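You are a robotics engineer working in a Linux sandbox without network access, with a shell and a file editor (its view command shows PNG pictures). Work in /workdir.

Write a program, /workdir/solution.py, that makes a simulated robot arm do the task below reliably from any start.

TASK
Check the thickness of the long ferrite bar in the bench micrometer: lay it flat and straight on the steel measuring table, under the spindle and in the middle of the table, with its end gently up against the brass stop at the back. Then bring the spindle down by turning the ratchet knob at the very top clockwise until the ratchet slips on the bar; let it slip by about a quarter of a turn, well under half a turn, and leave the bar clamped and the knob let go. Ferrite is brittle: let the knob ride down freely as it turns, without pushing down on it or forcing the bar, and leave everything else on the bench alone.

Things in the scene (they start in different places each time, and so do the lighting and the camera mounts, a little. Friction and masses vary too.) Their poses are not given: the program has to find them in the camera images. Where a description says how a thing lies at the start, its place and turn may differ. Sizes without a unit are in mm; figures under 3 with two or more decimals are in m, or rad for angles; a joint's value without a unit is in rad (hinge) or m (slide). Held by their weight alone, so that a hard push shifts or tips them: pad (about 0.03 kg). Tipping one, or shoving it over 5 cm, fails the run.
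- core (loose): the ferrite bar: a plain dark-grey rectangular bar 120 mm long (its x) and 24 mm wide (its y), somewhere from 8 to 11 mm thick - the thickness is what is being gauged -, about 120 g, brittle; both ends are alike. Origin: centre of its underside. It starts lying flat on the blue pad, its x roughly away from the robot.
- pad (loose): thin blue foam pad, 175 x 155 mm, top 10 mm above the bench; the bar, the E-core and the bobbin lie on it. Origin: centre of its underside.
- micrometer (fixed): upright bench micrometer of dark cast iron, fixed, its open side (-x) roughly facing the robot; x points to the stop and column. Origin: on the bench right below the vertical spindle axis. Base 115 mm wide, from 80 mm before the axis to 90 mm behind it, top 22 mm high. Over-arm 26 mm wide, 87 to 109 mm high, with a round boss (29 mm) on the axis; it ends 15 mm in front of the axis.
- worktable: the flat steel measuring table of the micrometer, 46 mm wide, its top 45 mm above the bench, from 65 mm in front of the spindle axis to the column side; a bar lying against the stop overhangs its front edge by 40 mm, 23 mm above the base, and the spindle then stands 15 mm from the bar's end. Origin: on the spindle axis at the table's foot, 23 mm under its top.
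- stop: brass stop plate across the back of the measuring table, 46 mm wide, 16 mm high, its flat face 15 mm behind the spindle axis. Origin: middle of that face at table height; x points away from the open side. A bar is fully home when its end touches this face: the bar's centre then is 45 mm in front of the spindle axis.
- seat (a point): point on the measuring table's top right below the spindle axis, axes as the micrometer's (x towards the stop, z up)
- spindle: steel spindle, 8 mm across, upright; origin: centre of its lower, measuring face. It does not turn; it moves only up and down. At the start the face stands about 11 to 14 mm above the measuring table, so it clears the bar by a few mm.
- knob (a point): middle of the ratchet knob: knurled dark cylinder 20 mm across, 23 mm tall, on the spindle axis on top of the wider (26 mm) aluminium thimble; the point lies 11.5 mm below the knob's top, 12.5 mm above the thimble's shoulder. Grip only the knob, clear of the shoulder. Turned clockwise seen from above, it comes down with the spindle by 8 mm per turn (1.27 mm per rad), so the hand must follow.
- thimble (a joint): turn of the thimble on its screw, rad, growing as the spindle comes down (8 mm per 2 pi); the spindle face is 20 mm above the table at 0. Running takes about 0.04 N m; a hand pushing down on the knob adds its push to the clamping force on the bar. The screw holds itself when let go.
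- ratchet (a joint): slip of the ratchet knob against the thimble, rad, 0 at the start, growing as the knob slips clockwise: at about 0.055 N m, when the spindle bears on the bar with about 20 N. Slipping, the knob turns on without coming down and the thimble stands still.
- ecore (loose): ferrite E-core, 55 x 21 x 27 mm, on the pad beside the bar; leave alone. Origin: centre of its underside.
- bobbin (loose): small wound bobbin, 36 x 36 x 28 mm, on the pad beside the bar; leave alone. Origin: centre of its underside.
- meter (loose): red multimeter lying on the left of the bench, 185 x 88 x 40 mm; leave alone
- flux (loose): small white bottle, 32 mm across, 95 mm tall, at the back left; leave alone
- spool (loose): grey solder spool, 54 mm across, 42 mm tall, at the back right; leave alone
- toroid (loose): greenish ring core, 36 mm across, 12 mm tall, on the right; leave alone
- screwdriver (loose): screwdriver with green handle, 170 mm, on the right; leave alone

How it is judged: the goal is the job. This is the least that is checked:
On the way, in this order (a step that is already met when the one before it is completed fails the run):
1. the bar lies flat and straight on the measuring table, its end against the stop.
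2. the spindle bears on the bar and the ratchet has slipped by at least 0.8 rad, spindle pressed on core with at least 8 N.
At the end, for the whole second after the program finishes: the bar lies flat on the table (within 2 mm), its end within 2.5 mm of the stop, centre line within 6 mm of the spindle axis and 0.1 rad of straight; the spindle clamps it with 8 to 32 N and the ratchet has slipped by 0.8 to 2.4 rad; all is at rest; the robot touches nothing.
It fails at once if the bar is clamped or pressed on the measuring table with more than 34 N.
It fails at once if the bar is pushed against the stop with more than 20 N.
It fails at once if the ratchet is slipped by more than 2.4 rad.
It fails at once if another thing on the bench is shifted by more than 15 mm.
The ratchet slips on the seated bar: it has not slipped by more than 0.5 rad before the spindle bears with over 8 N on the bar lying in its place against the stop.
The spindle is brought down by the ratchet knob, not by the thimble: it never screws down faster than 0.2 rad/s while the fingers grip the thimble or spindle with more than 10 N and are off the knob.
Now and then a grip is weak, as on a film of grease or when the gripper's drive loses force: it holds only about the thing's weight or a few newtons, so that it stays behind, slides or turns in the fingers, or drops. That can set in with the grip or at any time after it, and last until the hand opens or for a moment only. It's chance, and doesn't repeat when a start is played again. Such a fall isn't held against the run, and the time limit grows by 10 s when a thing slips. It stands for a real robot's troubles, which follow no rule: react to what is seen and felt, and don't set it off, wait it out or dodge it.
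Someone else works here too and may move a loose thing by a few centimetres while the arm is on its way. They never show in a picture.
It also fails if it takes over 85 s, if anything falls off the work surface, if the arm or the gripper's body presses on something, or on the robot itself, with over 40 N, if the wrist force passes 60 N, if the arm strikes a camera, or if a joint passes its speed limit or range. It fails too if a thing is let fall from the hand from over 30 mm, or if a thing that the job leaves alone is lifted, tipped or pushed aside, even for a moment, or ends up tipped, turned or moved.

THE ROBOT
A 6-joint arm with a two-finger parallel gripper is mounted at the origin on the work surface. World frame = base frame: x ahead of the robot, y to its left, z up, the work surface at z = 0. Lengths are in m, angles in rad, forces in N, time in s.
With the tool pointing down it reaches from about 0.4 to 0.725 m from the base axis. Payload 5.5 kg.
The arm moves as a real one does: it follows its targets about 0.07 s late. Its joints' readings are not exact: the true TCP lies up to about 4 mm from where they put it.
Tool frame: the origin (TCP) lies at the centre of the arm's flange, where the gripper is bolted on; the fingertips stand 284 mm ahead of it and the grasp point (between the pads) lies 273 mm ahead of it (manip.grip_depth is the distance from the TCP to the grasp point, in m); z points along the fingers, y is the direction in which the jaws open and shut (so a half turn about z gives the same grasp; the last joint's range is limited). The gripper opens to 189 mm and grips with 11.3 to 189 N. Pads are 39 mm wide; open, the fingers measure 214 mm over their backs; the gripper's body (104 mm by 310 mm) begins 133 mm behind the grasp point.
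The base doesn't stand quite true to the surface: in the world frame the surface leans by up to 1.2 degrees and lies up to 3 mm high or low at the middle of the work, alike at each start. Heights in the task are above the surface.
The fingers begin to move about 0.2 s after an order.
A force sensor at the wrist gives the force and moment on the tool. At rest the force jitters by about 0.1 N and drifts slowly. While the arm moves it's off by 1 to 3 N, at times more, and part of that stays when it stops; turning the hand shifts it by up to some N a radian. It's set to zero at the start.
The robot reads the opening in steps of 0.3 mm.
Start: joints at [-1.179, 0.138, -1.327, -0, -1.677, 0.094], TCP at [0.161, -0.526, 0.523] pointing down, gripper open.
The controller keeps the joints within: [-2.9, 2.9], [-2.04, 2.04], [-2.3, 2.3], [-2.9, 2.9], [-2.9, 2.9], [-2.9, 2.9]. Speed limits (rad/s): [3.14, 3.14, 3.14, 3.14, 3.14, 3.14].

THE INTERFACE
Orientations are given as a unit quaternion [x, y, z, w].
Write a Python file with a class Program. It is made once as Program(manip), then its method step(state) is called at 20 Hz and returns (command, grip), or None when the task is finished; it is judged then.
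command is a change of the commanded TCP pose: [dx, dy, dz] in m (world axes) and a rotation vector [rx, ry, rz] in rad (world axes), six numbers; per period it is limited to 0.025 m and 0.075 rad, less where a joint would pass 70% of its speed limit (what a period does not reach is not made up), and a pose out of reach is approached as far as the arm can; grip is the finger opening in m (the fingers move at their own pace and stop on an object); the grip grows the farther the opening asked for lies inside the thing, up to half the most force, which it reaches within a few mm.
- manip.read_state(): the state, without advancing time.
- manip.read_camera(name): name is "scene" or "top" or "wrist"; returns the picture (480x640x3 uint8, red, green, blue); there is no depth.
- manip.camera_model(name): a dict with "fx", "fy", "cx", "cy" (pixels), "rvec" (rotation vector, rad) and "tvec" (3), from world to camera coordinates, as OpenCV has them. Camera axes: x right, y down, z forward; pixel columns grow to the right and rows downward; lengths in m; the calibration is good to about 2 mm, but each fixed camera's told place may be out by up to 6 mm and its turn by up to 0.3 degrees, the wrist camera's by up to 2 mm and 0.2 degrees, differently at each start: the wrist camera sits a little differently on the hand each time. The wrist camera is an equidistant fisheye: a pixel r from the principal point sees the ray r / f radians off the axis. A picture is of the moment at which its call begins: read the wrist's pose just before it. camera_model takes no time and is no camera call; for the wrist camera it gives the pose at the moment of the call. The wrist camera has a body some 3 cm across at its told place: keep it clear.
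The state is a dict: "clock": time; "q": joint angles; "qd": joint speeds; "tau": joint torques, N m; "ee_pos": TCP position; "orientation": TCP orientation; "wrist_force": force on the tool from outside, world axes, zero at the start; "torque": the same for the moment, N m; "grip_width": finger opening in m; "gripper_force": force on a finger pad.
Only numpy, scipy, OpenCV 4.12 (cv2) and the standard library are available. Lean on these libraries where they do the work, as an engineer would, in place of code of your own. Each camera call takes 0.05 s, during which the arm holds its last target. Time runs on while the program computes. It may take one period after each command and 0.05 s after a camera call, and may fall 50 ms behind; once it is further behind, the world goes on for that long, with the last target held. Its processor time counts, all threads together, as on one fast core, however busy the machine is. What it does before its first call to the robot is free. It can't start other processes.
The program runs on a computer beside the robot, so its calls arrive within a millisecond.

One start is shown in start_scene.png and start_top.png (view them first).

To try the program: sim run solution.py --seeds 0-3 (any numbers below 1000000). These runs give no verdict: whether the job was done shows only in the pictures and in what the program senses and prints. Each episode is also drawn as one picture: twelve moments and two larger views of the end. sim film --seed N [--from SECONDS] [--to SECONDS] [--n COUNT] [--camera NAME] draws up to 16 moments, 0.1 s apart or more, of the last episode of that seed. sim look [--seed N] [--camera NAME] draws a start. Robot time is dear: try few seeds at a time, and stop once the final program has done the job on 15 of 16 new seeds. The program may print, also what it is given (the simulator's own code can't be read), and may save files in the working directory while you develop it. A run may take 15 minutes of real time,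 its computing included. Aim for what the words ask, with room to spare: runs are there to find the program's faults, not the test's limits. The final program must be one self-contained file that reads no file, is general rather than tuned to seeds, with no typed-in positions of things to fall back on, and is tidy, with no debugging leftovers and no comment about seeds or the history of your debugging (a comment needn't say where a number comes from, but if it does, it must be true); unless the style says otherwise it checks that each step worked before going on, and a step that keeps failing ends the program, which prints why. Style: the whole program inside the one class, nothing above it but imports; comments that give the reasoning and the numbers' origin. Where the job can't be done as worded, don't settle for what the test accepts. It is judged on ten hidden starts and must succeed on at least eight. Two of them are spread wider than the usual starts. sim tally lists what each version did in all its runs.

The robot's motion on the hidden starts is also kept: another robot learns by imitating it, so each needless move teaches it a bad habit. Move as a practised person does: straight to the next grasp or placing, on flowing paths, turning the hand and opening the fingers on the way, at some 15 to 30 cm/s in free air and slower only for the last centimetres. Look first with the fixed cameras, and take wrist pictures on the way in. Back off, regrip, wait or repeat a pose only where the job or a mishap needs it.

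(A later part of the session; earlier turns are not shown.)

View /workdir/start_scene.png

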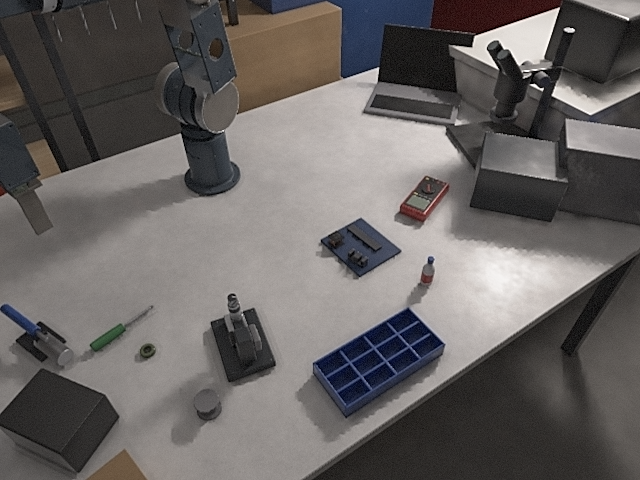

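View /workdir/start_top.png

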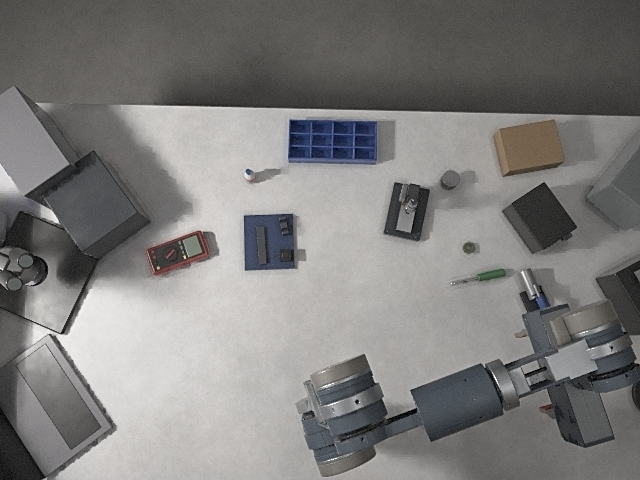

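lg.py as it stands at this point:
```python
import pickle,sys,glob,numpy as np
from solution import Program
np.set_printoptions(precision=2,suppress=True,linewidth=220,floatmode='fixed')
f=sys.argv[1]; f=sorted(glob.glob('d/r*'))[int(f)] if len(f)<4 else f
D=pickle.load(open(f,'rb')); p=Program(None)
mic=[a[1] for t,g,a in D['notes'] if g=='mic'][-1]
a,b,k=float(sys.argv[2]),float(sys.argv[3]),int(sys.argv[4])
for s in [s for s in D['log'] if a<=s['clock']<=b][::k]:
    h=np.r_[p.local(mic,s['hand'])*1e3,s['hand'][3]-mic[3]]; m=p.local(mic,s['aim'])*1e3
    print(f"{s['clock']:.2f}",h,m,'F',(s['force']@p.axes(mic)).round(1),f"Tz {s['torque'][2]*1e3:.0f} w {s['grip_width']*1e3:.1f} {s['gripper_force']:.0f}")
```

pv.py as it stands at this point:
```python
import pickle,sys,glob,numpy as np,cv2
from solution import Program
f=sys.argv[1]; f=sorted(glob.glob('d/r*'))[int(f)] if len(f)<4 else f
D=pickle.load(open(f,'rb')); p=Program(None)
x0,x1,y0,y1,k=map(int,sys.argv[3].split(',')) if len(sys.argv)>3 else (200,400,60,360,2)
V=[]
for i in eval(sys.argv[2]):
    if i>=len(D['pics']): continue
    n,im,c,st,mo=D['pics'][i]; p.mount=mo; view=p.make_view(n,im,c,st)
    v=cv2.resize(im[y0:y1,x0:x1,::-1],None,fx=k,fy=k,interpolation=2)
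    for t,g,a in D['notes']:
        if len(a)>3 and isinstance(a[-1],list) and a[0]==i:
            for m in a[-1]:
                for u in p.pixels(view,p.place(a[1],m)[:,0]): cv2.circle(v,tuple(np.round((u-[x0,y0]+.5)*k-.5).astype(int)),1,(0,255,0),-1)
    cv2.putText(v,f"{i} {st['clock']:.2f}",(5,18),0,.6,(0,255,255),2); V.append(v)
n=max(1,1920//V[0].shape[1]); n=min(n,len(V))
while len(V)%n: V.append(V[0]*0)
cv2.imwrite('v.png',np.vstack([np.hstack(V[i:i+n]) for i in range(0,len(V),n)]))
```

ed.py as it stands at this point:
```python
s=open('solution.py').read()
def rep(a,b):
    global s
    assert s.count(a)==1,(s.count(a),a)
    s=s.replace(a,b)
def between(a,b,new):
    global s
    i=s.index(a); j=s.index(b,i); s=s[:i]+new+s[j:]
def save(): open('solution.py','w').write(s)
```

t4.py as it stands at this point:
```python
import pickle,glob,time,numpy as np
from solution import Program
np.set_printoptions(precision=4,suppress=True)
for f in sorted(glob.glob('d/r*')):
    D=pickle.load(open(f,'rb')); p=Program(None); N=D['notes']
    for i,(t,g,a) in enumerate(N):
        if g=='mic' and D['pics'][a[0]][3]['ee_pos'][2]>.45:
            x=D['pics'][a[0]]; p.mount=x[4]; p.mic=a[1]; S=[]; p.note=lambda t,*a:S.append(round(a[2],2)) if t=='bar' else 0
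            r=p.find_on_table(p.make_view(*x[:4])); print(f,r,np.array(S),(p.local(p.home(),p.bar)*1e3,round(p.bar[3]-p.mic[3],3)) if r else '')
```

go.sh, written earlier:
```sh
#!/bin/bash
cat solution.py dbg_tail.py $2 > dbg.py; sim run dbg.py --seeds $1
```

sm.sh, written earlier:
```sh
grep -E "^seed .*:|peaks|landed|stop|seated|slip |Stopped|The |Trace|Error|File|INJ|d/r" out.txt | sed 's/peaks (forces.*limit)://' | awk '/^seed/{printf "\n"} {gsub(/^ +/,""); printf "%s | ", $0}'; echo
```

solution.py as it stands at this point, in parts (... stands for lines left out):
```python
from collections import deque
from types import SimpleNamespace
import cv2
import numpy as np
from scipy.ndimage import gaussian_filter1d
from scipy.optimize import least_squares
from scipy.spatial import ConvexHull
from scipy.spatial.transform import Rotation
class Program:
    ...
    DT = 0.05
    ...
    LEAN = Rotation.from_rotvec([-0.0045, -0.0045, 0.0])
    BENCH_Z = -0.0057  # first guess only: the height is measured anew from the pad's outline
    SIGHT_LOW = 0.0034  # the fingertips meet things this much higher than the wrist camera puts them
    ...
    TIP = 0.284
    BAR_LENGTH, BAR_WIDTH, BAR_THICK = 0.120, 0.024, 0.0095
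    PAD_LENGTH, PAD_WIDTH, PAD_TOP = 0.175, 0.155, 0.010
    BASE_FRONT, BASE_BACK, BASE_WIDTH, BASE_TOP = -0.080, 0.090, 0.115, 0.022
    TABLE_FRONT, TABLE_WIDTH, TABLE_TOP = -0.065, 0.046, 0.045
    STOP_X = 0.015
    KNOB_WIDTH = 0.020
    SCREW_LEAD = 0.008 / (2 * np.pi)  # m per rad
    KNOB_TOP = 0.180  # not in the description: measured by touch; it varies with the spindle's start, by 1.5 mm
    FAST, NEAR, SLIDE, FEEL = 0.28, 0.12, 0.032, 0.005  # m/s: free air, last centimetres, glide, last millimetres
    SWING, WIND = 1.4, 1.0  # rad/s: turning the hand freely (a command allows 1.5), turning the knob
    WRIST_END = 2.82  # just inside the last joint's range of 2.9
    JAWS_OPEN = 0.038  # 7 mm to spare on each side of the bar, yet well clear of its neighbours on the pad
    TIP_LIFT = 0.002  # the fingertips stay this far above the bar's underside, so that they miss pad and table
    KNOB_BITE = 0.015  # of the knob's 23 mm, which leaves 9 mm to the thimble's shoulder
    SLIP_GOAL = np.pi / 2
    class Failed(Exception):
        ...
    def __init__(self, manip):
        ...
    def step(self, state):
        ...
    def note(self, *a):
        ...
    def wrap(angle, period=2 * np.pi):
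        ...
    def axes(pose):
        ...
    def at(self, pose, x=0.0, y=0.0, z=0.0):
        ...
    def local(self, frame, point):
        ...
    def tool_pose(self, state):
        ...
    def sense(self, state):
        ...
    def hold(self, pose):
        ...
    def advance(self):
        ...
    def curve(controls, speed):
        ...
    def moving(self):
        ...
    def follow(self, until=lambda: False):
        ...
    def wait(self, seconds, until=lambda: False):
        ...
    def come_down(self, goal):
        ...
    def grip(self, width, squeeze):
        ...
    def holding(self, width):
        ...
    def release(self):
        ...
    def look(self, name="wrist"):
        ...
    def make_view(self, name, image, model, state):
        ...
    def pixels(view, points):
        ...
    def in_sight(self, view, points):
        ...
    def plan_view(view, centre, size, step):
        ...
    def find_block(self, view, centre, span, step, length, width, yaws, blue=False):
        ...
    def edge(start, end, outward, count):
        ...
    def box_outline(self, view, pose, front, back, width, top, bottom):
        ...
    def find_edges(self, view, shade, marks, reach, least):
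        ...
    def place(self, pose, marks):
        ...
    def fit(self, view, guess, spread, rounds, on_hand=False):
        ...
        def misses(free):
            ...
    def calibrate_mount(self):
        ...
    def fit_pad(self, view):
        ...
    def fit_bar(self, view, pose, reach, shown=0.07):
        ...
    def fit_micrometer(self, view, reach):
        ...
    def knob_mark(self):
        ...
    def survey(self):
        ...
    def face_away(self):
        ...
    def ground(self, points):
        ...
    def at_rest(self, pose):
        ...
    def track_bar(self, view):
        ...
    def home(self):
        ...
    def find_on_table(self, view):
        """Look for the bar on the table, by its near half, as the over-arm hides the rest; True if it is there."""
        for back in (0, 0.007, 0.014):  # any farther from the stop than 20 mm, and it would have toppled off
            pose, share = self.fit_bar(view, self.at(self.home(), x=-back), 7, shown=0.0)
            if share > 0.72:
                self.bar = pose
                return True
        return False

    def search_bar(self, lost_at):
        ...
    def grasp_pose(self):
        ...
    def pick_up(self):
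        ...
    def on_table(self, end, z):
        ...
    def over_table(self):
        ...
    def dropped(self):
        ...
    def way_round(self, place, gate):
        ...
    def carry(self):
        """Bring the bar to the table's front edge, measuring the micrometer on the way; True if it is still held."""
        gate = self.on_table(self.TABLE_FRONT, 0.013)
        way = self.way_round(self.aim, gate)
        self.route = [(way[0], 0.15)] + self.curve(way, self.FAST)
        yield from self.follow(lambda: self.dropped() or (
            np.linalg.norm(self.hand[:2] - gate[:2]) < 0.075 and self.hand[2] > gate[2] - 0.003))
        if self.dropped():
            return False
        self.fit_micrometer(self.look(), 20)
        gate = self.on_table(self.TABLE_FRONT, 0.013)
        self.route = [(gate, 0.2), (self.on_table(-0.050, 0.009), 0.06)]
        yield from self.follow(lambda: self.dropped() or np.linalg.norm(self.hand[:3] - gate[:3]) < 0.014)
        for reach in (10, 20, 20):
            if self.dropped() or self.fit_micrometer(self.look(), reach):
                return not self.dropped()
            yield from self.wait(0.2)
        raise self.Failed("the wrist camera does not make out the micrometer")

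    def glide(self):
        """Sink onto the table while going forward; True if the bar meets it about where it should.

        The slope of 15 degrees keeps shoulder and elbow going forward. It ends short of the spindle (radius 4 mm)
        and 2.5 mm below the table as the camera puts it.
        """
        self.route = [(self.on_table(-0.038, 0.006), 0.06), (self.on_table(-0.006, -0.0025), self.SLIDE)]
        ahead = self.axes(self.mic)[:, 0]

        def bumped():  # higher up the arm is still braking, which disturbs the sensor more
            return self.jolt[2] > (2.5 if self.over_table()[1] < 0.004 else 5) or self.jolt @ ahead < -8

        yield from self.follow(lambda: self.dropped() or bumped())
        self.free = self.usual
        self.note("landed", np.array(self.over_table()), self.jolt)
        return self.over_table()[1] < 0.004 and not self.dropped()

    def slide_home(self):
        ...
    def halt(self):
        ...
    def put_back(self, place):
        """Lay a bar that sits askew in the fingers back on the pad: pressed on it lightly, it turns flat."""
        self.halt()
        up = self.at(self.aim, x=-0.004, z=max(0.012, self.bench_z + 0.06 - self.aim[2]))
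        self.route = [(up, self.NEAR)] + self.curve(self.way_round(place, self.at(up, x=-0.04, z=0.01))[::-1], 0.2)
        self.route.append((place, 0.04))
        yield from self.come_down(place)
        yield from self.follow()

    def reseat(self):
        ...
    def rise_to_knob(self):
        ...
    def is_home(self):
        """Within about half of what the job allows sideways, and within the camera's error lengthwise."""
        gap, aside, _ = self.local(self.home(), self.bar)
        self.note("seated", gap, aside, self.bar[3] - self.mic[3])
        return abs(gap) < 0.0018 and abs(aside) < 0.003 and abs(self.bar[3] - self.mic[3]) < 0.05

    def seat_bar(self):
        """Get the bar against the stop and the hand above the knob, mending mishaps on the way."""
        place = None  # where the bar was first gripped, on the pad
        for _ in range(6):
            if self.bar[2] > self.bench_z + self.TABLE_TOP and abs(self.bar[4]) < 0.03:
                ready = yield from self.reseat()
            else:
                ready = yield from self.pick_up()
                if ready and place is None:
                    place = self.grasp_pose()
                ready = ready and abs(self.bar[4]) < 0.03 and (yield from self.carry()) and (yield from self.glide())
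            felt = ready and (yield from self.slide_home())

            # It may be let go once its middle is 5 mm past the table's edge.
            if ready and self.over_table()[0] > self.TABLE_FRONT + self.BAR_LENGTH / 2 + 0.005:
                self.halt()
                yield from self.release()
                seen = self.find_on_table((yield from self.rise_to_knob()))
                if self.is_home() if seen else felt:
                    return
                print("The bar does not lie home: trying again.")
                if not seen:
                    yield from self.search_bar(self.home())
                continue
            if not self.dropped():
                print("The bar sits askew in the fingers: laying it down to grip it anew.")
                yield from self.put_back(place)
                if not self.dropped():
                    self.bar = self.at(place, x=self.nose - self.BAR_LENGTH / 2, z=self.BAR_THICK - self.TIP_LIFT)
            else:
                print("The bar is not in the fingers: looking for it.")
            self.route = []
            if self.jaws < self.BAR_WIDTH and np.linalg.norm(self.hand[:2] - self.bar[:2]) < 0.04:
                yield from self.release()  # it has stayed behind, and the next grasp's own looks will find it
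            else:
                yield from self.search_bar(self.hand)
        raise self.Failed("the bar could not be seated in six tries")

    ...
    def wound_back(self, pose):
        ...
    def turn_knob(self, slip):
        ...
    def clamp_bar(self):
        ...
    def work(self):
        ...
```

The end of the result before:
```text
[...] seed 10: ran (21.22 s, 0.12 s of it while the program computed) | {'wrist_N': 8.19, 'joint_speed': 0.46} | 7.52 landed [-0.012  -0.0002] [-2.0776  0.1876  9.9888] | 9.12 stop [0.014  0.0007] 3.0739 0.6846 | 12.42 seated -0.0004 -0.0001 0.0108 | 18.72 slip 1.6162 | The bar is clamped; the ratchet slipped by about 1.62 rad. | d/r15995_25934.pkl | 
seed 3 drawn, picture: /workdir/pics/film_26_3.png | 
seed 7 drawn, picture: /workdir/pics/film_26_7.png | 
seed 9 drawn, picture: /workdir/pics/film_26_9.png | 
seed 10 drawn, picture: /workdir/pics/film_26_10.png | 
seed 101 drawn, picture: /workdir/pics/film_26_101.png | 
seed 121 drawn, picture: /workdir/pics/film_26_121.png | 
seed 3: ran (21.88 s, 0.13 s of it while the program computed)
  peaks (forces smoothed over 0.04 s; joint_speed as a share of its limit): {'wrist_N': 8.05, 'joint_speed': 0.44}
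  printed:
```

```bash
cd /workdir; python3 lg.py d/r15988_23113.pkl 5.2 9.6 1; python3 lg.py d/r15988_23113.pkl 14.5 21 2; grep -A45 "^seed 7:" out.txt; grep -A16 "^seed 101:" out.txt; python3 pv.py d/r15969_23115.pkl "[6]" 160,480,60,360,3; cp v.png v1.png; python3 pv.py d/r15999_25420.pkl "[6]" 160,480,60,360,3;  python3 -c "
import cv2,numpy as np
cv2.imwrite('v.png',np.hstack([cv2.imread('v1.png'),cv2.imread('v.png')]))"
```

View /workdir/v.png

```text
5.24 [  3.15 348.39  11.82   0.91] [  3.11 348.00  11.34] F [-2.00 -0.10 -0.00] Tz 39 w 23.6 63
5.29 [  3.15 348.39  11.82   0.91] [  3.11 348.00  11.54] F [-1.80 -0.40  0.10] Tz 28 w 23.6 63
5.34 [  3.15 348.39  11.82   0.91] [  3.11 348.00  12.42] F [-1.70 -0.50  0.20] Tz 38 w 23.3 63
5.39 [  3.15 348.39  11.82   0.91] [  3.11 348.00  14.55] F [-1.90 -0.40  0.20] Tz 32 w 23.6 37
5.44 [  3.15 348.39  11.82   0.91] [  3.11 348.00  18.30] F [-1.90 -0.40  0.30] Tz 15 w 23.9 27
5.49 [  2.78 348.13  11.83   0.91] [  2.99 347.82  23.76] F [-0.10  1.40 -0.00] Tz 28 w 23.9 26
5.54 [  0.53 346.56  12.46   0.91] [  2.43 346.92  30.63] F [-3.00 -0.50 -5.40] Tz 28 w 23.9 26
5.59 [ -1.44 345.16  16.03   0.91] [  0.91 344.51  38.22] F [-2.80 -0.50 -7.10] Tz 25 w 23.9 26
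5.64 [ -2.07 344.65  22.84   0.91] [ -1.95 339.89  45.64] F [-0.90  0.30 -4.30] Tz 38 w 23.9 26
5.69 [ -2.76 343.77  31.42   0.90] [ -6.30 332.79  52.19] F [-0.40  2.00 -3.80] Tz 38 w 23.9 26
5.74 [ -2.82 341.76  41.81   0.88] [-11.93 323.45  57.45] F [0.60 3.40 0.20] Tz 44 w 23.9 26
5.79 [ -3.72 337.60  51.67   0.86] [-18.40 312.54  61.30] F [0.80 3.80 2.70] Tz 51 w 23.9 26
5.84 [ -7.74 329.83  58.64   0.82] [-25.20 300.81  63.89] F [-0.90  1.50  2.90] Tz 44 w 23.9 26
5.89 [-13.58 319.62  63.41   0.79] [-32.02 288.77  65.62] F [-1.50  1.90  1.00] Tz 29 w 23.9 26
5.94 [-20.28 308.05  66.63   0.74] [-38.74 276.57  66.83] F [-2.10  0.20 -1.20] Tz 28 w 23.9 26
5.99 [-27.74 295.55  68.75   0.70] [-45.33 264.27  67.68] F [-2.00 -0.20 -0.40] Tz 21 w 23.9 26
6.04 [-35.40 282.68  70.15   0.66] [-51.79 251.87  68.26] F [-2.80  0.50 -1.10] Tz 20 w 23.9 26
6.09 [-42.32 270.10  71.09   0.61] [-58.10 239.39  68.63] F [-2.20 -0.50 -1.40] Tz 25 w 23.9 26
6.14 [-48.72 257.66  71.75   0.57] [-64.25 226.82  68.81] F [-3.20 -0.20 -1.00] Tz 22 w 23.9 26
6.19 [-54.99 245.14  72.18   0.53] [-70.22 214.16  68.85] F [-1.90  0.30 -0.80] Tz 25 w 23.9 26
6.24 [-61.12 232.51  72.43   0.49] [-76.01 201.42  68.76] F [-3.00  1.50 -0.40] Tz 26 w 23.9 26
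6.29 [-67.08 219.80  72.51   0.45] [-81.60 188.59  68.57] F [-3.40  0.40  0.20] Tz 11 w 23.9 26
6.34 [-72.86 207.00  72.46   0.41] [-86.96 175.67  68.28] F [-2.50  1.20 -0.40] Tz 10 w 23.9 26
6.39 [-78.43 194.11  72.30   0.37] [-92.09 162.66  67.90] F [-1.20  0.60 -1.00] Tz 23 w 23.9 26
6.44 [-83.80 181.13  72.04   0.33] [-96.95 149.55  67.45] F [-1.20  1.50 -0.70] Tz 23 w 23.9 26
6.49 [-88.92 168.06  71.69   0.29] [-101.52  136.34   66.93] F [-2.10  1.80 -0.20] Tz 16 w 23.9 26
6.54 [-93.78 154.88  71.27   0.26] [-105.76  123.03   66.36] F [-2.00  1.10 -1.80] Tz 9 w 23.9 26
6.59 [-98.37 141.59  70.77   0.22] [-109.63  109.61   65.74] F [-1.40  0.50 -1.20] Tz 5 w 23.9 26
6.64 [-102.60  128.22   70.22    0.19] [-113.07   96.08   65.07] F [-0.10  0.60  0.20] Tz 8 w 23.9 26
6.69 [-106.45  114.73   69.61    0.16] [-116.01   82.45   64.36] F [-1.80  0.40 -1.70] Tz 16 w 23.9 26
6.74 [-109.90  101.13   68.96    0.13] [-118.37   68.71   63.63] F [-3.10 -1.20 -0.90] Tz 7 w 23.9 26
6.79 [-112.94   87.40   68.26    0.10] [-120.05   54.90   62.88] F [-2.00 -0.60 -0.70] Tz 18 w 23.9 26
6.84 [-115.52   73.55   67.54    0.08] [-121.14   41.20   62.11] F [-1.70 -0.40 -1.50] Tz 4 w 23.9 26
6.94 [-118.21   54.76   66.45    0.05] [-121.88   28.28   61.30] F [-1.70  5.80 -0.50] Tz 39 w 23.9 26
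6.99 [-118.58   44.60   65.95    0.03] [-122.34   17.14   60.46] F [-1.10  2.40 -0.20] Tz 27 w 23.9 26
7.04 [-119.32   32.54   65.21    0.02] [-122.42    8.64   59.58] F [-2.50  0.30 -0.30] Tz 17 w 23.9 26
7.09 [-119.95   21.19   64.34    0.01] [-121.90    3.16   58.70] F [-2.40 -2.00 -1.50] Tz 14 w 23.9 26
7.14 [-120.06   11.99   63.77    0.01] [-120.60    0.34   57.84] F [-2.50 -3.10 -1.80] Tz 15 w 23.9 26
7.19 [-119.45    5.54   63.51    0.00] [-118.52   -0.66   57.02] F [-1.50 -2.70  0.60] Tz 1 w 23.9 26
7.29 [-118.71    0.31   61.37    0.00] [-115.85   -0.81   56.23] F [-0.90  0.20  1.10] Tz 19 w 23.9 26
7.34 [-118.89   -0.65   59.08    0.00] [-112.96   -0.71   55.44] F [-1.00  0.10  0.40] Tz 16 w 23.9 26
7.39 [-118.97   -1.17   56.14    0.00] [-110.07   -0.53   54.65] F [-3.60  0.10 -3.50] Tz 17 w 23.9 26
7.44 [-117.06   -1.31   54.42    0.00] [-107.23   -0.30   53.86] F [-2.50  0.20 -2.50] Tz 13 w 23.9 26
7.49 [-113.83   -1.23   53.55    0.00] [-104.49   -0.03   53.09] F [-1.20  0.50 -1.80] Tz 8 w 23.9 26
7.54 [-110.30   -1.06   53.01    0.00] [-101.97    0.21   52.38] F [-1.50  0.30 -0.90] Tz 29 w 23.9 26
7.59 [-106.95   -0.88   52.55    0.00] [-99.71   0.39  51.75] F [-0.80  0.70 -1.00] Tz 18 w 23.9 26
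7.64 [-103.89   -0.71   52.10    0.00] [-97.75   0.49  51.21] F [-0.20  0.80 -1.50] Tz 7 w 23.9 26
7.69 [-101.19   -0.56   51.68    0.00] [-96.01   0.54  50.74] F [-0.80  1.40 -1.70] Tz 24 w 23.9 26
7.74 [-98.85  -0.44  51.30   0.00] [-94.41   0.55  50.32] F [-0.60  0.60 -1.70] Tz 24 w 23.9 26
7.79 [-96.82  -0.33  50.95   0.00] [-92.86   0.55  49.90] F [-0.60  0.50 -1.40] Tz 23 w 23.9 26
7.84 [-95.00  -0.33  50.63   0.00] [-91.31   0.55  49.49] F [-0.70 -0.70 -1.50] Tz 18 w 23.9 26
7.89 [-93.34   0.01  50.26  -0.00] [-89.77   0.54  49.08] F [-1.10  0.90 -1.10] Tz 16 w 23.9 26
7.94 [-91.72   0.20  49.88  -0.00] [-88.22   0.54  48.67] F [-1.20  0.60 -1.20] Tz 22 w 23.9 26
7.99 [-90.11   0.27  49.51  -0.00] [-86.67   0.54  48.26] F [-1.50  0.10 -0.40] Tz 5 w 23.9 26
8.04 [-88.51   0.31  49.13  -0.00] [-85.13   0.54  47.85] F [-1.10  0.40 -1.10] Tz 13 w 23.9 26
8.09 [-86.92   0.35  48.74  -0.00] [-83.58   0.53  47.44] F [-1.30  0.30 -1.60] Tz 11 w 23.9 26
8.14 [-85.35   0.39  48.34  -0.00] [-82.04   0.53  47.03] F [-1.50  0.60 -1.20] Tz 30 w 23.9 26
8.19 [-83.78   0.42  47.94  -0.00] [-80.49   0.53  46.62] F [-1.60  0.50 -1.40] Tz 22 w 23.9 26
8.24 [-82.22   0.44  47.53  -0.00] [-78.94   0.52  46.21] F [-1.10 -0.10 -1.40] Tz 9 w 23.9 26
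8.29 [-80.66   0.46  47.13  -0.00] [-77.40   0.52  45.80] F [-0.80 -0.20 -1.70] Tz 9 w 23.9 26
8.34 [-79.11   0.48  46.73  -0.00] [-75.85   0.52  45.39] F [-1.30  0.30 -0.10] Tz 7 w 23.9 26
8.39 [-77.53   0.48  46.38  -0.00] [-74.30   0.51  44.97] F [-2.00  0.60  0.20] Tz 15 w 23.9 26
8.44 [-75.96   0.48  46.00  -0.00] [-72.76   0.51  44.57] F [-1.70  0.90  0.90] Tz 9 w 23.9 26
8.49 [-74.41   0.47  45.59  -0.00] [-71.28   0.51  44.17] F [-1.90  0.60  1.10] Tz 13 w 23.9 26
8.54 [-72.88   0.47  45.18  -0.00] [-69.95   0.51  43.82] F [-2.30  0.50  1.30] Tz 10 w 23.9 26
8.59 [-71.14   0.47  45.07  -0.00] [-68.85   0.50  45.67] F [-2.00  1.00  9.80] Tz 5 w 23.9 26
8.64 [-69.50   0.49  45.14  -0.00] [-67.94   0.50  45.67] F [-1.50  0.80 -0.00] Tz 8 w 23.9 23
8.69 [-67.93   0.51  45.60  -0.00] [-67.09   0.50  45.67] F [-0.80  0.30 -1.30] Tz 8 w 23.9 25
8.74 [-66.58   0.53  45.98  -0.00] [-66.13   0.50  45.67] F [-0.70  0.40 -1.40] Tz 24 w 23.9 26
8.79 [-65.61   0.54  46.06  -0.00] [-64.95   0.50  45.67] F [-1.40  0.40 -1.00] Tz 10 w 23.9 26
8.84 [-64.68   0.54  46.04  -0.00] [-63.54   0.49  45.67] F [-1.40  0.30 -1.50] Tz 25 w 23.9 26
8.89 [-63.58   0.54  46.02  -0.00] [-61.98   0.49  45.67] F [-2.20  0.50 -1.10] Tz 18 w 23.9 26
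8.94 [-62.62   0.52  45.99  -0.00] [-60.38   0.49  45.67] F [-3.70  0.50 -0.00] Tz 16 w 23.9 26
8.99 [-61.53   0.50  45.98  -0.00] [-58.78   0.49  45.67] F [-3.40  1.20 -0.30] Tz 32 w 23.9 26
9.04 [-60.32   0.48  45.97  -0.00] [-60.32   0.48  45.67] F [-9.60  0.90  3.70] Tz 24 w 23.6 54
9.09 [-60.17   0.42  45.90  -0.00] [-60.32   0.48  45.67] F [-8.80  1.90  6.80] Tz 12 w 23.6 66
9.14 [-60.17   0.42  45.91  -0.00] [-60.32   0.48  45.67] F [-7.50  1.40  4.20] Tz -4 w 23.6 66
9.19 [-60.17   0.42  45.91  -0.00] [-60.32   0.48  45.67] F [-7.50  1.60  4.20] Tz 4 w 23.6 66
9.24 [-60.16   0.42  45.91  -0.00] [-60.32   0.48  45.67] F [-7.60  1.40  4.60] Tz 23 w 23.6 66
9.29 [-60.09   0.54  45.89  -0.00] [-60.32   0.48  45.67] F [ 0.10  0.10 -1.70] Tz 25 w 30.0 0
9.34 [-60.10   0.60  45.89  -0.00] [-60.32   0.48  45.93] F [-1.70  0.50 -0.50] Tz 14 w 35.1 0
9.39 [-60.10   0.60  45.89  -0.00] [-60.32   0.48  47.11] F [-1.60  0.60  0.00] Tz 14 w 37.2 0
9.44 [-60.10   0.60  45.89  -0.00] [-60.40   0.48  50.01] F [-1.20  0.20  0.00] Tz 22 w 37.7 0
9.49 [-60.14   0.60  46.17  -0.00] [-60.77   0.48  55.26] F [-0.90  0.40 -2.30] Tz 10 w 38.0 0
9.54 [-60.51   0.57  48.37  -0.00] [-61.67   0.48  63.01] F [-0.80  0.90 -3.40] Tz 17 w 38.0 0
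9.59 [-61.14   0.52  53.07  -0.00] [-63.22   0.49  72.88] F [-1.30  1.30 -3.80] Tz 9 w 38.0 0
14.54 [-118.71   -1.11  135.55   -0.00] [-123.30    0.02  106.74] F [-1.20  0.40 -0.60] Tz 13 w 40.0 0
14.64 [-118.47   -1.01  115.86   -0.00] [-123.30    0.02   89.40] F [-1.40  0.60 -1.50] Tz 13 w 40.0 0
14.74 [-118.38   -0.93   98.11   -0.00] [-123.30    0.02   76.94] F [-1.90  0.20 -1.60] Tz 9 w 40.0 0
14.84 [-118.70   -0.88   84.24   -0.00] [-123.30    0.02   68.15] F [-0.00  0.60 -0.90] Tz -4 w 40.0 0
14.94 [-120.14   -0.67   73.07   -0.00] [-123.01    0.02   60.50] F [-1.30 -0.00  0.80] Tz 13 w 40.0 0
15.04 [-121.08   -0.25   63.89   -0.00] [-121.12    0.02   54.81] F [-1.80  0.10 -0.20] Tz 18 w 40.0 0
15.14 [-120.26    0.11   56.99   -0.00] [-116.81    0.02   52.07] F [-1.80  0.60 -1.30] Tz 11 w 40.0 0
15.24 [-119.51    0.23   51.07   -0.00] [-111.07    0.02   51.08] F [-0.50  0.20  0.00] Tz 11 w 40.0 0
15.34 [-116.57    0.40   47.89   -0.00] [-105.12    0.01   50.35] F [-2.00  0.10 -0.50] Tz 12 w 40.0 0
15.44 [-108.85    0.81   48.27   -0.00] [-99.16   0.01  49.62] F [-1.10  1.10 -0.20] Tz 18 w 40.0 0
15.54 [-101.47    1.20   48.61   -0.00] [-93.21   0.01  48.90] F [-1.80  0.40  0.00] Tz 14 w 40.0 0
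15.64 [-94.67   1.56  48.52   0.00] [-87.29   0.00  48.17] F [-1.20 -0.30  0.10] Tz 12 w 40.0 0
15.74 [-88.28   1.70  48.17   0.00] [-82.14   0.00  47.54] F [-0.60  0.30 -0.50] Tz 17 w 40.0 0
15.84 [-82.80   1.42  47.72   0.00] [-79.16  -0.00  47.18] F [-0.60  0.90  0.20] Tz 13 w 40.0 0
15.94 [-79.42   1.09  47.42  -0.00] [-78.34  -0.00  47.08] F [-0.80  0.50 -0.10] Tz 10 w 40.0 0
16.04 [-78.30   0.82  47.37  -0.00] [-78.30  -0.00  47.07] F [-1.00  0.60  0.20] Tz 9 w 40.0 0
16.14 [-78.17   0.66  47.41  -0.00] [-78.30  -0.00  47.07] F [-1.40  0.30  0.00] Tz 16 w 40.0 0
16.24 [-78.18   0.58  47.41  -0.00] [-78.30  -0.00  47.07] F [-1.20  0.20 -0.00] Tz 12 w 40.0 0
16.34 [-78.19   0.54  47.41  -0.00] [-78.30  -0.00  47.07] F [-1.20  0.20 -0.10] Tz 2 w 25.9 0
16.44 [-78.17   0.24  47.45  -0.00] [-78.30  -0.00  47.07] F [-1.40  0.30 -1.00] Tz 22 w 23.3 57
16.54 [-78.16   0.14  47.46  -0.00] [-78.07  -0.00  47.75] F [-1.60  0.60 -1.20] Tz 24 w 23.3 59
16.64 [-77.77   0.14  47.78  -0.00] [-77.82   0.14  47.90] F [-6.80  0.50 -1.90] Tz 1 w 23.3 59
16.74 [-77.55   0.15  47.79  -0.00] [-78.74   0.25  50.11] F [-7.40  0.10 -2.50] Tz 3 w 23.3 59
16.84 [-77.91   0.13  48.45  -0.00] [-83.52   2.04  55.73] F [-0.30  0.60 -3.80] Tz 17 w 23.3 59
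16.94 [-79.88   0.80  55.65  -0.00] [-94.76   7.63  62.23] F [-0.70 -0.90 -2.00] Tz 12 w 23.3 59
17.04 [-86.95   5.58  65.15   0.00] [-109.49   17.03   67.04] F [ 0.80 -1.00 -0.00] Tz 14 w 23.3 59
17.14 [-100.85   14.71   70.80    0.01] [-119.91   30.39   70.17] F [-2.00 -1.00  0.10] Tz 12 w 23.3 59
17.24 [-111.97   27.86   74.31    0.02] [-122.64   47.94   71.81] F [-3.00 -1.10 -0.30] Tz 12 w 23.3 59
17.34 [-115.87   45.10   76.14    0.04] [-120.61   67.52   72.64] F [-0.20 -0.20  2.00] Tz 10 w 23.3 59
17.44 [-117.63   64.12   75.11    0.06] [-116.91   87.13   73.30] F [-2.30 -0.60 -3.10] Tz 19 w 23.3 59
17.54 [-116.13   83.46   74.63    0.10] [-112.12  106.52   73.84] F [-2.00  0.80 -1.90] Tz 13 w 23.3 59
17.64 [-112.11  102.80   75.13    0.14] [-106.45  125.68   74.26] F [-0.70 -0.10 -1.50] Tz 20 w 23.3 59
17.74 [-107.19  121.84   75.57    0.18] [-100.06  144.61   74.53] F [-1.30  0.50 -1.60] Tz 13 w 23.3 59
17.84 [-101.35  140.19   75.94    0.23] [-93.05 163.33  74.64] F [-1.70  0.00 -2.80] Tz 10 w 23.3 59
17.94 [-94.86 158.69  76.10   0.28] [-85.52 181.85  74.58] F [-1.20  1.00 -1.00] Tz 13 w 23.3 59
18.04 [-87.19 177.23  76.10   0.33] [-77.53 200.18  74.32] F [-0.40 -0.40 -0.60] Tz 25 w 23.3 59
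18.14 [-79.20 195.52  75.90   0.38] [-69.13 218.32  73.83] F [-2.60  0.90 -2.50] Tz 25 w 23.3 59
18.24 [-70.64 213.70  75.48   0.44] [-60.38 236.28  73.05] F [-1.20  0.60 -0.30] Tz 12 w 23.3 59
18.34 [-61.43 231.87  74.78   0.49] [-51.30 254.06  71.93] F [-2.70  0.60 -1.10] Tz 10 w 23.3 59
18.44 [-51.62 250.04  73.76   0.55] [-41.94 271.65  70.37] F [-1.80 -0.20 -0.50] Tz 21 w 23.3 59
18.54 [-41.33 268.18  72.32   0.61] [-32.31 289.03  68.22] F [-1.40  1.10 -0.50] Tz 28 w 23.3 59
18.64 [-31.66 285.61  70.30   0.67] [-22.49 306.14  65.15] F [-1.10  0.40 -1.50] Tz 25 w 23.3 59
18.74 [-21.81 302.75  67.42   0.74] [-12.65 322.66  60.35] F [-2.00 -0.40 -1.60] Tz 10 w 23.3 59
18.84 [-11.93 319.33  62.94   0.80] [ -4.00 336.75  52.63] F [0.10 1.60 1.60] Tz 25 w 23.3 59
18.94 [ -4.57 332.74  55.74   0.85] [  1.29 345.15  43.83] F [-2.40  0.80  0.70] Tz 22 w 23.3 59
19.04 [  0.62 341.66  46.86   0.89] [  2.96 347.77  37.23] F [-0.30  1.40 -2.10] Tz 45 w 23.3 59
19.14 [  2.92 345.79  39.41   0.90] [  3.11 348.00  32.86] F [-1.20 -0.40 -3.80] Tz 31 w 23.3 59
19.24 [  4.77 347.98  35.93   0.90] [  3.11 348.00  28.86] F [-1.80 -0.10 -1.30] Tz 26 w 23.3 59
19.34 [  6.96 349.99  33.84   0.90] [  3.11 348.00  24.86] F [-0.20  0.90  0.80] Tz 20 w 23.3 59
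19.44 [  6.56 350.10  29.31   0.91] [  3.11 348.00  20.86] F [-2.00 -0.60 -1.20] Tz 28 w 23.3 59
19.54 [  5.21 349.41  23.88   0.91] [  3.11 348.00  16.90] F [-2.30 -0.20 -1.60] Tz 25 w 23.3 59
19.64 [  4.31 348.92  18.95   0.91] [  3.11 348.00  13.57] F [-2.80 -0.50 -1.50] Tz 32 w 23.3 59
19.74 [  3.96 348.74  15.24   0.91] [  3.96 348.74  16.24] F [-2.10  0.40 12.60] Tz -13 w 23.3 59
19.84 [  4.03 348.80  14.91   0.91] [  3.96 348.74  16.24] F [-4.60 -1.20 16.60] Tz -29 w 23.3 59
19.94 [  4.03 348.80  14.90   0.91] [  3.96 348.74  16.24] F [-4.50 -1.30 16.00] Tz -30 w 23.3 59
20.04 [  4.04 348.83  14.86   0.91] [  4.00 348.79  16.60] F [-0.90  0.40  1.50] Tz 35 w 35.1 0
20.14 [  3.92 348.74  14.85   0.91] [  4.64 349.64  22.13] F [-1.20  1.10  1.30] Tz 28 w 37.7 0
20.24 [  1.50 347.13  16.86   0.91] [  6.24 351.76  38.79] F [-3.60 -0.70 -3.80] Tz 16 w 38.0 0
20.34 [  2.79 348.94  31.64   0.91] [  7.26 353.19  61.44] F [-2.50 -0.20 -2.20] Tz 28 w 38.0 0
20.44 [  4.77 351.21  54.03   0.91] [  6.84 352.74  76.55] F [-1.90  0.30  1.20] Tz 29 w 38.0 0
20.54 [  5.25 351.66  71.23   0.91] [  6.26 352.01  81.09] F [-2.60 -0.30  2.80] Tz 33 w 38.0 0
20.69 [  5.31 351.65  79.45   0.91] [  6.19 351.93  81.34] F [-2.00 -0.20  0.60] Tz 24 w 38.0 0
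20.79 [  5.40 351.70  80.11   0.91] [  6.56 352.29  80.11] F [-1.90 -0.30  0.00] Tz 20 w 38.0 0
20.89 [  5.67 351.89  80.40   0.91] [  8.01 353.75  74.24] F [-2.00 -0.10 -0.00] Tz 26 w 38.0 0
20.99 [  7.19 352.98  77.93   0.91] [ 10.05 355.96  63.68] F [-2.80 -0.80  1.90] Tz 27 w 38.0 0
seed 7: ran (38.74 s, 0.09 s of it while the program computed)
  peaks (forces smoothed over 0.04 s; joint_speed as a share of its limit): {'wrist_N': 16.41, 'joint_speed': 0.45}
  printed:
    0.00 mount 0 [ 0.1636 -0.5267  0.2358 -1.2729  0.0065] 0.8182
    0.00 survey 0.8887 [ 0.5404 -0.1201 -0.0057 -0.1708  0.    ] 0.835 [0.6163 0.1917 0.0043 0.5292 0.    ] 0.708 [0.6002 0.2232 0.0138 0.7584 0.    ]
    3.54 pad 2 [0.611  0.1919 0.0036 0.5183 0.    ] 1.0
    3.59 track 0.8291 [0.5959 0.222  0.0138 0.7584 0.    ]
    3.59 bar 2 [0.5955 0.2222 0.0131 0.7365 0.    ] 0.9844
    3.99 track 0.8539 [0.5955 0.2222 0.0131 0.7365 0.    ]
    3.99 bar 3 [0.5959 0.2219 0.0151 0.7397 0.    ] 1.0
    5.29 grip 0.0236 63.2881
    6.84 mic 4 [ 0.5339 -0.1212 -0.0067 -0.1646  0.    ] 0.8077
    7.19 mic 5 [ 0.5337 -0.1202 -0.007  -0.1681  0.    ] 0.9437
    8.59 landed [-0.0096 -0.0006] [-0.2649  0.4337  9.5465]
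    9.04 stop [0.0013 0.0003] 8.1314 3.4794
    11.89 mic 6 [ 0.5351 -0.1208 -0.0062 -0.1668  0.    ] 0.9683
    11.89 bar 6 [ 0.4934 -0.1145  0.0483 -0.1713  0.    ] 0.6562
    11.89 bar 6 [ 0.4806 -0.1122  0.0483 -0.1725  0.    ] 0.5938
    11.89 bar 6 [ 0.4727 -0.1109  0.0483 -0.1742  0.    ] 0.9688
    11.89 seated -0.0182 -0.0005 -0.0074
    The bar does not lie home: trying again.
    16.49 grip 0.0233 58.4898
    16.64 stop [-0.0027  0.0012] 5.3249 -1.7885
    The bar sits askew in the fingers: laying it down to grip it anew.
    20.69 pad 7 [0.6113 0.1923 0.0043 0.5191 0.    ] 1.0
    20.74 track 0.839 [0.6055 0.2307 0.0131 0.7397 0.    ]
    20.74 bar 7 [0.6067 0.231  0.016  0.7398 0.    ] 1.0
    21.04 track 0.8506 [0.6067 0.231  0.0138 0.7398 0.    ]
    21.04 bar 8 [0.6062 0.2308 0.0138 0.7391 0.    ] 1.0
    22.34 grip 0.0233 61.1973
    23.94 mic 9 [ 0.5339 -0.1213 -0.0069 -0.1658  0.    ] 0.8077
    24.29 mic 10 [ 0.5339 -0.1202 -0.0072 -0.1681  0.    ] 0.9571
    25.39 landed [-0.019   0.0015] [-0.1972 -0.2109  2.5774]
    27.34 stop [0.0149 0.0022] 2.5965 0.1715
    30.19 mic 11 [ 0.5352 -0.1208 -0.0057 -0.1663  0.    ] 0.9524
    30.19 bar 11 [ 0.4909 -0.113   0.0488 -0.1575  0.    ] 0.8438
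    30.19 seated 0.0 0.0003 0.0088
    31.54 grip 0.0196 22.3707
    31.54 mark 12 3.1172 52.4941
    32.84 mark 13 3.1169 87.3909
    32.84 turn -0.0023 -0.0003 0.1182
    33.89 mark 14 3.1396 60.7511
    33.89 turn 0.0154 0.0224 0.918
    34.94 mark 15 3.0926 52.6154
    34.94 turn 0.4526 -0.0246 1.6155
    36.24 mark 16 3.1089 97.4944
seed 101: ran (23.6 s, 0.1 s of it while the program computed)
  peaks (forces smoothed over 0.04 s; joint_speed as a share of its limit): {'wrist_N': 7.95, 'joint_speed': 0.44}
  printed:
    0.00 mount 0 [ 0.1629 -0.5263  0.2358 -1.273   0.0065] 0.8636
    0.00 survey 0.8504 [ 0.639  -0.2527 -0.0057  0.0392  0.    ] 0.818 [0.6496 0.2681 0.0043 0.0392 0.    ] 0.6663 [0.6408 0.308  0.0138 0.0184 0.    ]
    3.90 pad 2 [0.6438 0.2674 0.0044 0.0169 0.    ] 0.9804
    3.95 track 0.5507 [0.6349 0.3058 0.0138 0.0184 0.    ]
    3.95 bar 2 [0.6358 0.3078 0.0138 0.0041 0.    ] 0.9623
    4.40 track 0.8887 [0.6358 0.3078 0.0139 0.0041 0.    ]
    4.40 bar 3 [0.6352 0.3074 0.0138 0.0046 0.    ] 0.9219
    5.65 grip 0.0233 60.8607
    7.95 mic 4 [ 0.6326 -0.2519 -0.0055  0.0552  0.    ] 0.8986
    8.25 mic 5 [ 0.6328 -0.2514 -0.0065  0.0521  0.    ] 0.942
    9.40 landed [-0.019   0.0015] [-2.4492  0.1651  5.4059]
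    11.20 stop [0.0144 0.0023] 1.5449 0.1297
    13.75 mic 6 [ 0.6339 -0.2525 -0.0058  0.0528  0.    ] 1.0
    13.75 bar 6 [ 0.589  -0.2567  0.0487  0.0501  0.    ] 0.6875
```

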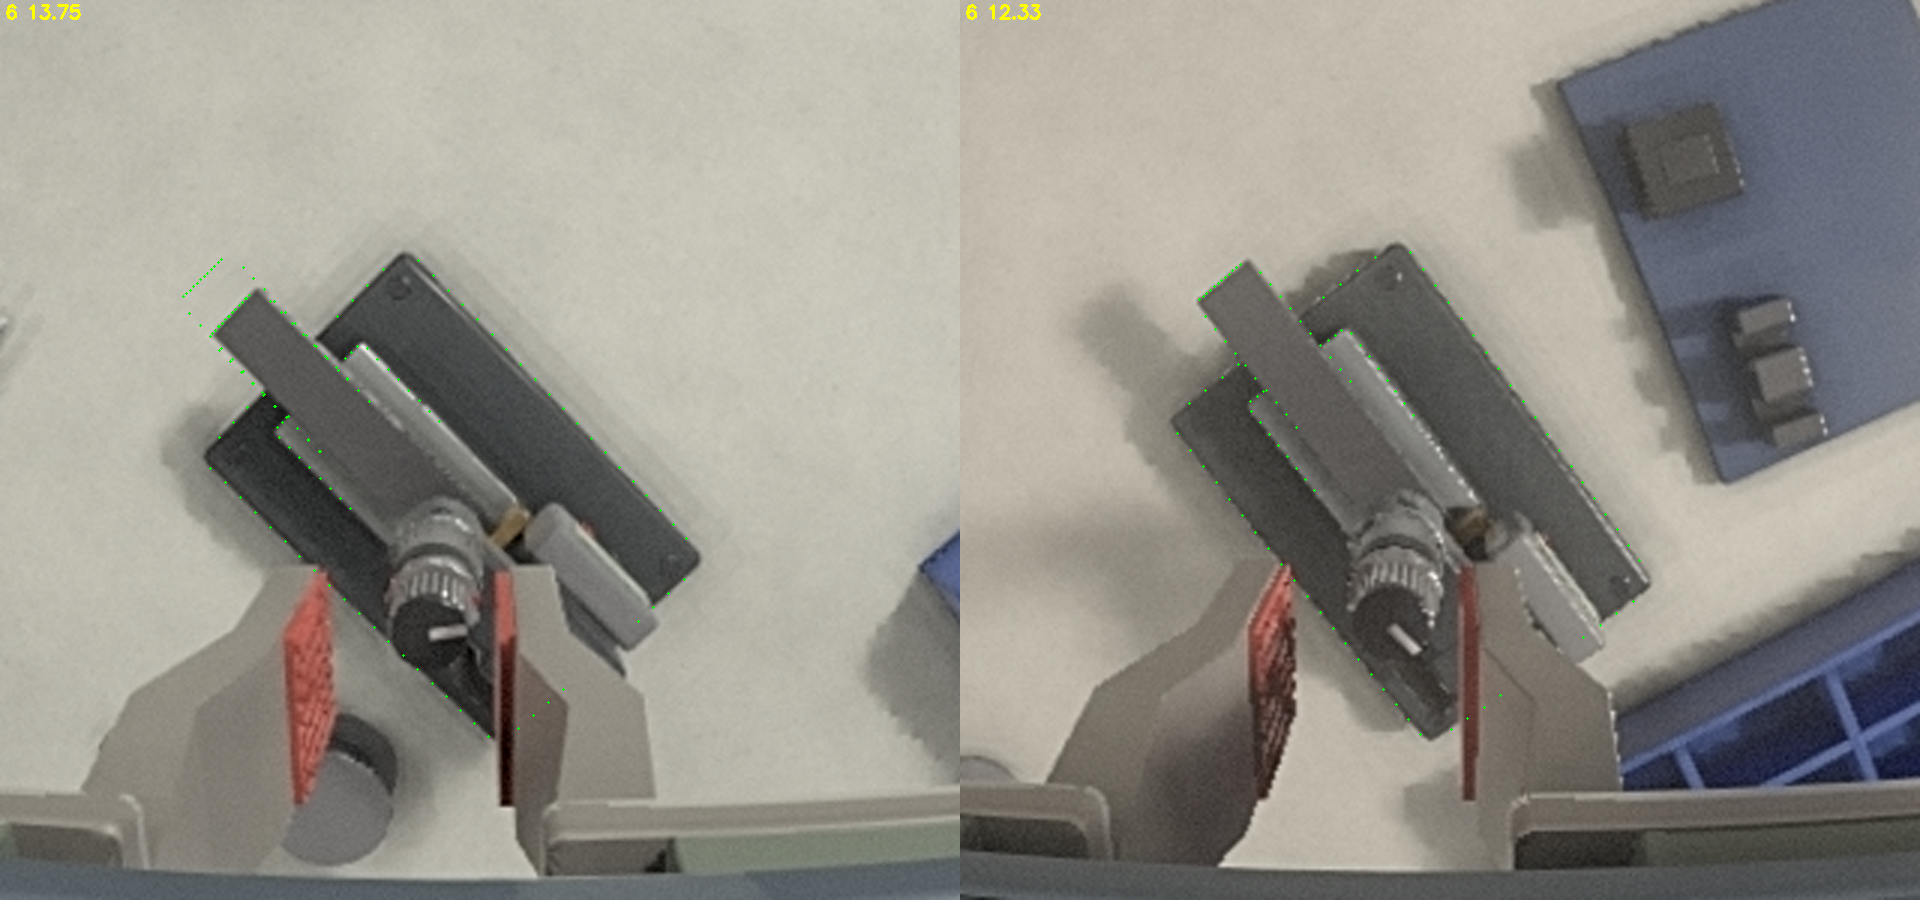

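```bash
cd /workdir; python3 - <<'E'
from ed import *
import ed
rep("""        for back in (0, 0.007, 0.014):  # any farther from the stop than 20 mm, and it would have toppled off
            pose, share = self.fit_bar(view, self.at(self.home(), x=-back), 7, shown=0.0)
            if share > 0.72:
                self.bar = pose
                return True
        return False
""","""        # Any farther from the stop than 20 mm, and it would have toppled off.
        fits = [self.fit_bar(view, self.at(self.home(), x=-back), 7, shown=-0.012) for back in (0, 0.008, 0.016)]
        pose, share = max(fits, key=lambda fit: fit[1])
        if share > 0.72:  # the sides alone, without the end, come to 0.57
            self.bar = pose
        return share > 0.72
""")
rep("by its near half, as","by its near end, as")
ed.s=ed.s.replace("self.on_table(self.TABLE_FRONT, 0.013)","self.on_table(self.TABLE_FRONT - 0.01, 0.013)")
rep("(self.on_table(-0.050, 0.009), 0.06)","(self.on_table(-0.060, 0.009), 0.06)")
between("        The slope of 15 degrees","        self.free = self.usual",'''        The slope of 15 degrees keeps shoulder and elbow going forward. It ends 2.5 mm below the table as the
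        camera puts it, well short of the spindle. Landing that early also leaves the table's edge 20 mm or more
        from the fingers, so that it turns a weakly held bar only a little.
        """
        self.route = [(self.on_table(-0.048, 0.006), 0.06), (self.on_table(-0.016, -0.0025), self.SLIDE)]
        ahead = self.axes(self.mic)[:, 0]

        def bumped():
            if self.over_table()[1] > 0.003:  # up here the arm is still braking, which disturbs the sensor
                return self.jolt[2] > 5 or self.jolt @ ahead < -8
            return self.jolt[2] > 2.5 or min(self.jolt[2], self.forces[-2][2] - self.usual[2]) > 1.2

        yield from self.follow(lambda: self.dropped() or bumped())
''')
rep("self.route.append((place, 0.04))","self.route += [(self.at(place, z=0.012), 0.06), (place, 0.015)]")
rep('''            # It may be let go once its middle is 5 mm past the table's edge.
            if ready and self.over_table()[0] > self.TABLE_FRONT + self.BAR_LENGTH / 2 + 0.005:''','''            # A bar that caught on the spindle is not let go there: its middle is hardly past the table's edge.
            if ready and self.over_table()[0] > self.STOP_X - 0.007:''')
rep("abs(aside) < 0.003 and abs(self.bar[3] - self.mic[3]) < 0.05","abs(aside) < 0.0035 and abs(self.bar[3] - self.mic[3]) < 0.06")
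rep('"""Within about half of what the job allows sideways, and within the camera\'s error lengthwise."""','"""Well within the 2.5 mm, 6 mm and 0.1 rad that the job allows, to leave room for the camera\'s error."""')
save()
E
python3 t4.py; 
cat > tail_inj.py <<'E'


_Q = Program
class Program(_Q):
    """test only: the kind of fault is chosen by the order in which starts are run"""
    def __init__(s,m):
        super().__init__(m); s.kind=None; s.until_t=-1; s.fired=False; s.phase=None; s.off=0
    def carry(s):
        s.phase='carry'; s.t_c=s.state['clock']; return (yield from super().carry())
    def turn_knob(s,slip):
        s.phase='knob'; s.t_c=s.state['clock']; r=yield from super().turn_knob(slip); s.phase=None; return r
    def on_table(s,end,z):
        p=super().on_table(end,z)
        if s.kind=='askew' and not s.fired: p=s.at(p,x=-.008,y=.005); p[3]+=.1
        return p
    def rise_to_knob(s):
        if s.kind=='askew': s.fired=True
        return (yield from super().rise_to_knob())
    def step(s,st):
        r=super().step(st)
        if s.kind is None and hasattr(s,'mic'):
            s.kind=min(KINDS,key=lambda k:np.hypot(*(s.mic[:2]-KINDS[k]))); print('INJ',s.kind)
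        if r is None: return r
        t=st['clock']
        if not s.fired and s.phase:
            dt=t-s.t_c; L=s.local(s.mic,s.hand)
            go={'stay':dt>0,'mid':dt>.9,'edge':L[0]>-.11 and abs(L[1])<.01 and L[2]<.056,'knob1':s.phase=='knob' and dt>1.4,'knob2':s.phase=='knob' and dt>3.6}.get(s.kind,False)
            if go: s.fired=True; s.until_t=t+(.7 if 'knob' in s.kind else .15); print('INJ fire',t)
        if t<s.until_t: return r[0],(.0215 if 'knob' in s.kind else .03)
        return r
KINDS={'stay':(.5476,.2444),'mid':(.6086,-.0883),'edge':(.6416,.1423),'askew':(.6247,.2412),'knob1':(.6367,-.2058),'knob2':(.4808,.2)}
E
cat tail_close.py tail_inj.py | sed '0,/_Q = Program/s//_C = Program/; 0,/(_Q)/s//(_C)/' > tail_both.py;  mv d/r* old/; ./go.sh 0,1,2,4,5,6 tail_both.py > out.txt 2>&1; sh sm.sh
```

```text
d/r15964_23111.pkl True [0.75 0.79 0.43] (array([ 0.0208,  0.4769, -0.0021]), np.float64(0.016))
d/r15969_23115.pkl False [0.71 0.71 0.36] 
d/r15973_23114.pkl True [0.89 0.89 0.64] (array([-0.0772,  0.3706, -0.0025]), np.float64(0.015))
d/r15988_23113.pkl True [0.61 1.   1.  ] (array([-17.7598,  -0.5939,  -0.0031]), np.float64(-0.008))
d/r15988_23113.pkl True [0.89 0.93 0.64] (array([ 0.0431,  0.1787, -0.0017]), np.float64(0.005))
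d/r15995_25934.pkl True [1.   1.   0.82] (array([-0.4051, -0.1281, -0.0001]), np.float64(0.009))
d/r15999_25420.pkl True [0.89 0.93 0.46] (array([-0.1005,  0.0837, -0.0018]), np.float64(0.02))

seed 0: ran (26.82 s, 0.12 s of it while the program computed) | {'wrist_N': 9.43, 'joint_speed': 0.46} | INJ stay | INJ fire 4.4167 | The bar is not in the fingers: looking for it. | 10.12 landed [-0.0244  0.0004] [-0.4317  0.1574  6.6969] | 11.92 stop [0.0137 0.0013] 2.4193 0.5829 | 15.32 seated -0.0001 -0.0002 0.0045 | 22.32 slip 1.5933 | The bar is clamped; the ratchet slipped by about 1.59 rad. | d/r16121_31909.pkl | 
seed 1: ran (39.33 s, 0.28 s of it while the program computed) | {'wrist_N': 15.6, 'joint_speed': 0.45} | INJ mid | INJ fire 6.1583 | The bar is not in the fingers: looking for it. | The bar is not in the fingers: looking for it. | 15.28 landed [-0.0397  0.0046] [-1.5913  0.3503  5.991 ] | The bar sits askew in the fingers: laying it down to grip it anew. | 23.98 landed [-0.0272  0.001 ] [-0.9252  0.1689  5.5076] | 25.93 stop [0.0137 0.0017] 2.6139 0.2172 | 28.48 seated -0.0002 -0.0 0.0056 | 34.58 slip 1.5967 | The bar is clamped; the ratchet slipped by about 1.60 rad. | d/r16140_31912.pkl | 
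seed 2: ran (41.47 s, 0.52 s of it while the program computed) | {'wrist_N': 10.69, 'joint_speed': 0.46} | INJ edge | INJ fire 6.575 | 6.83 landed [-0.0398  0.0045] [0.1279 0.0972 1.9192] | The bar is not in the fingers: looking for it. | The bar is not in the fingers: looking for it. | The bar is not in the fingers: looking for it. | The bar sits askew in the fingers: laying it down to grip it anew. | 25.37 landed [-0.0282  0.0014] [-2.1355  0.2908  7.9752] | 27.37 stop [0.014  0.0023] 2.785 0.6863 | 30.57 seated 0.0 -0.0002 0.0094 | 37.12 slip 1.6057 | The bar is clamped; the ratchet slipped by about 1.61 rad. | d/r16166_31914.pkl | 
seed 4: ran (34.24 s, 0.09 s of it while the program computed) | {'wrist_N': 9.83, 'joint_speed': 0.46} | INJ askew | 7.69 landed [-0.033   0.0029] [-0.8009  0.414   6.6066] | 14.09 seated -0.0044 0.0055 0.119 | The bar does not lie home: trying again. | 20.59 stop [0.0154 0.0016] 2.1603 -0.7801 | 23.89 seated -0.0005 0.0005 0.0096 | 30.14 slip 1.6009 | The bar is clamped; the ratchet slipped by about 1.60 rad. | d/r16128_31917.pkl | 
seed 5: ran (27.57 s, 0.12 s of it while the program computed) | {'wrist_N': 7.82, 'joint_speed': 0.44} | INJ knob1 | 9.17 landed [-0.0253  0.0005] [-2.0114  0.7137  5.9872] | 11.32 stop [0.0149 0.0013] 2.7195 0.278 | 14.07 seated 0.0003 -0.0003 0.0102 | INJ fire 16.7667 | The fingers slid on the knob: gripping it anew. | 17.72 slip 0.1176 | 22.92 slip 1.5912 | The bar is clamped; the ratchet slipped by about 1.59 rad. | d/r16153_2538.pkl | 
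seed 6: ran (25.14 s, 0.09 s of it while the program computed) | {'wrist_N': 8.17, 'joint_speed': 0.46} | INJ knob2 | 7.34 landed [-0.027   0.0011] [-1.7939 -0.0853  8.869 ] | 9.29 stop [0.0139 0.0021] 4.1978 0.9252 | 12.49 seated -0.0003 0.0 0.0043 | INJ fire 17.4417 | The fingers slid on the knob: gripping it anew. | 18.54 slip 0.8649 | 20.59 slip 1.6076 | The bar is clamped; the ratchet slipped by about 1.61 rad. | d/r16157_3053.pkl | 
seed 0 drawn, picture: /workdir/pics/film_32_0.png | 
seed 1 drawn, picture: /workdir/pics/film_32_1.png | 
seed 2 drawn, picture: /workdir/pics/film_32_2.png | 
seed 4 drawn, picture: /workdir/pics/film_32_4.png | 
seed 5 drawn, picture: /workdir/pics/film_32_5.png | 
seed 6 drawn, picture: /workdir/pics/film_32_6.png |
```

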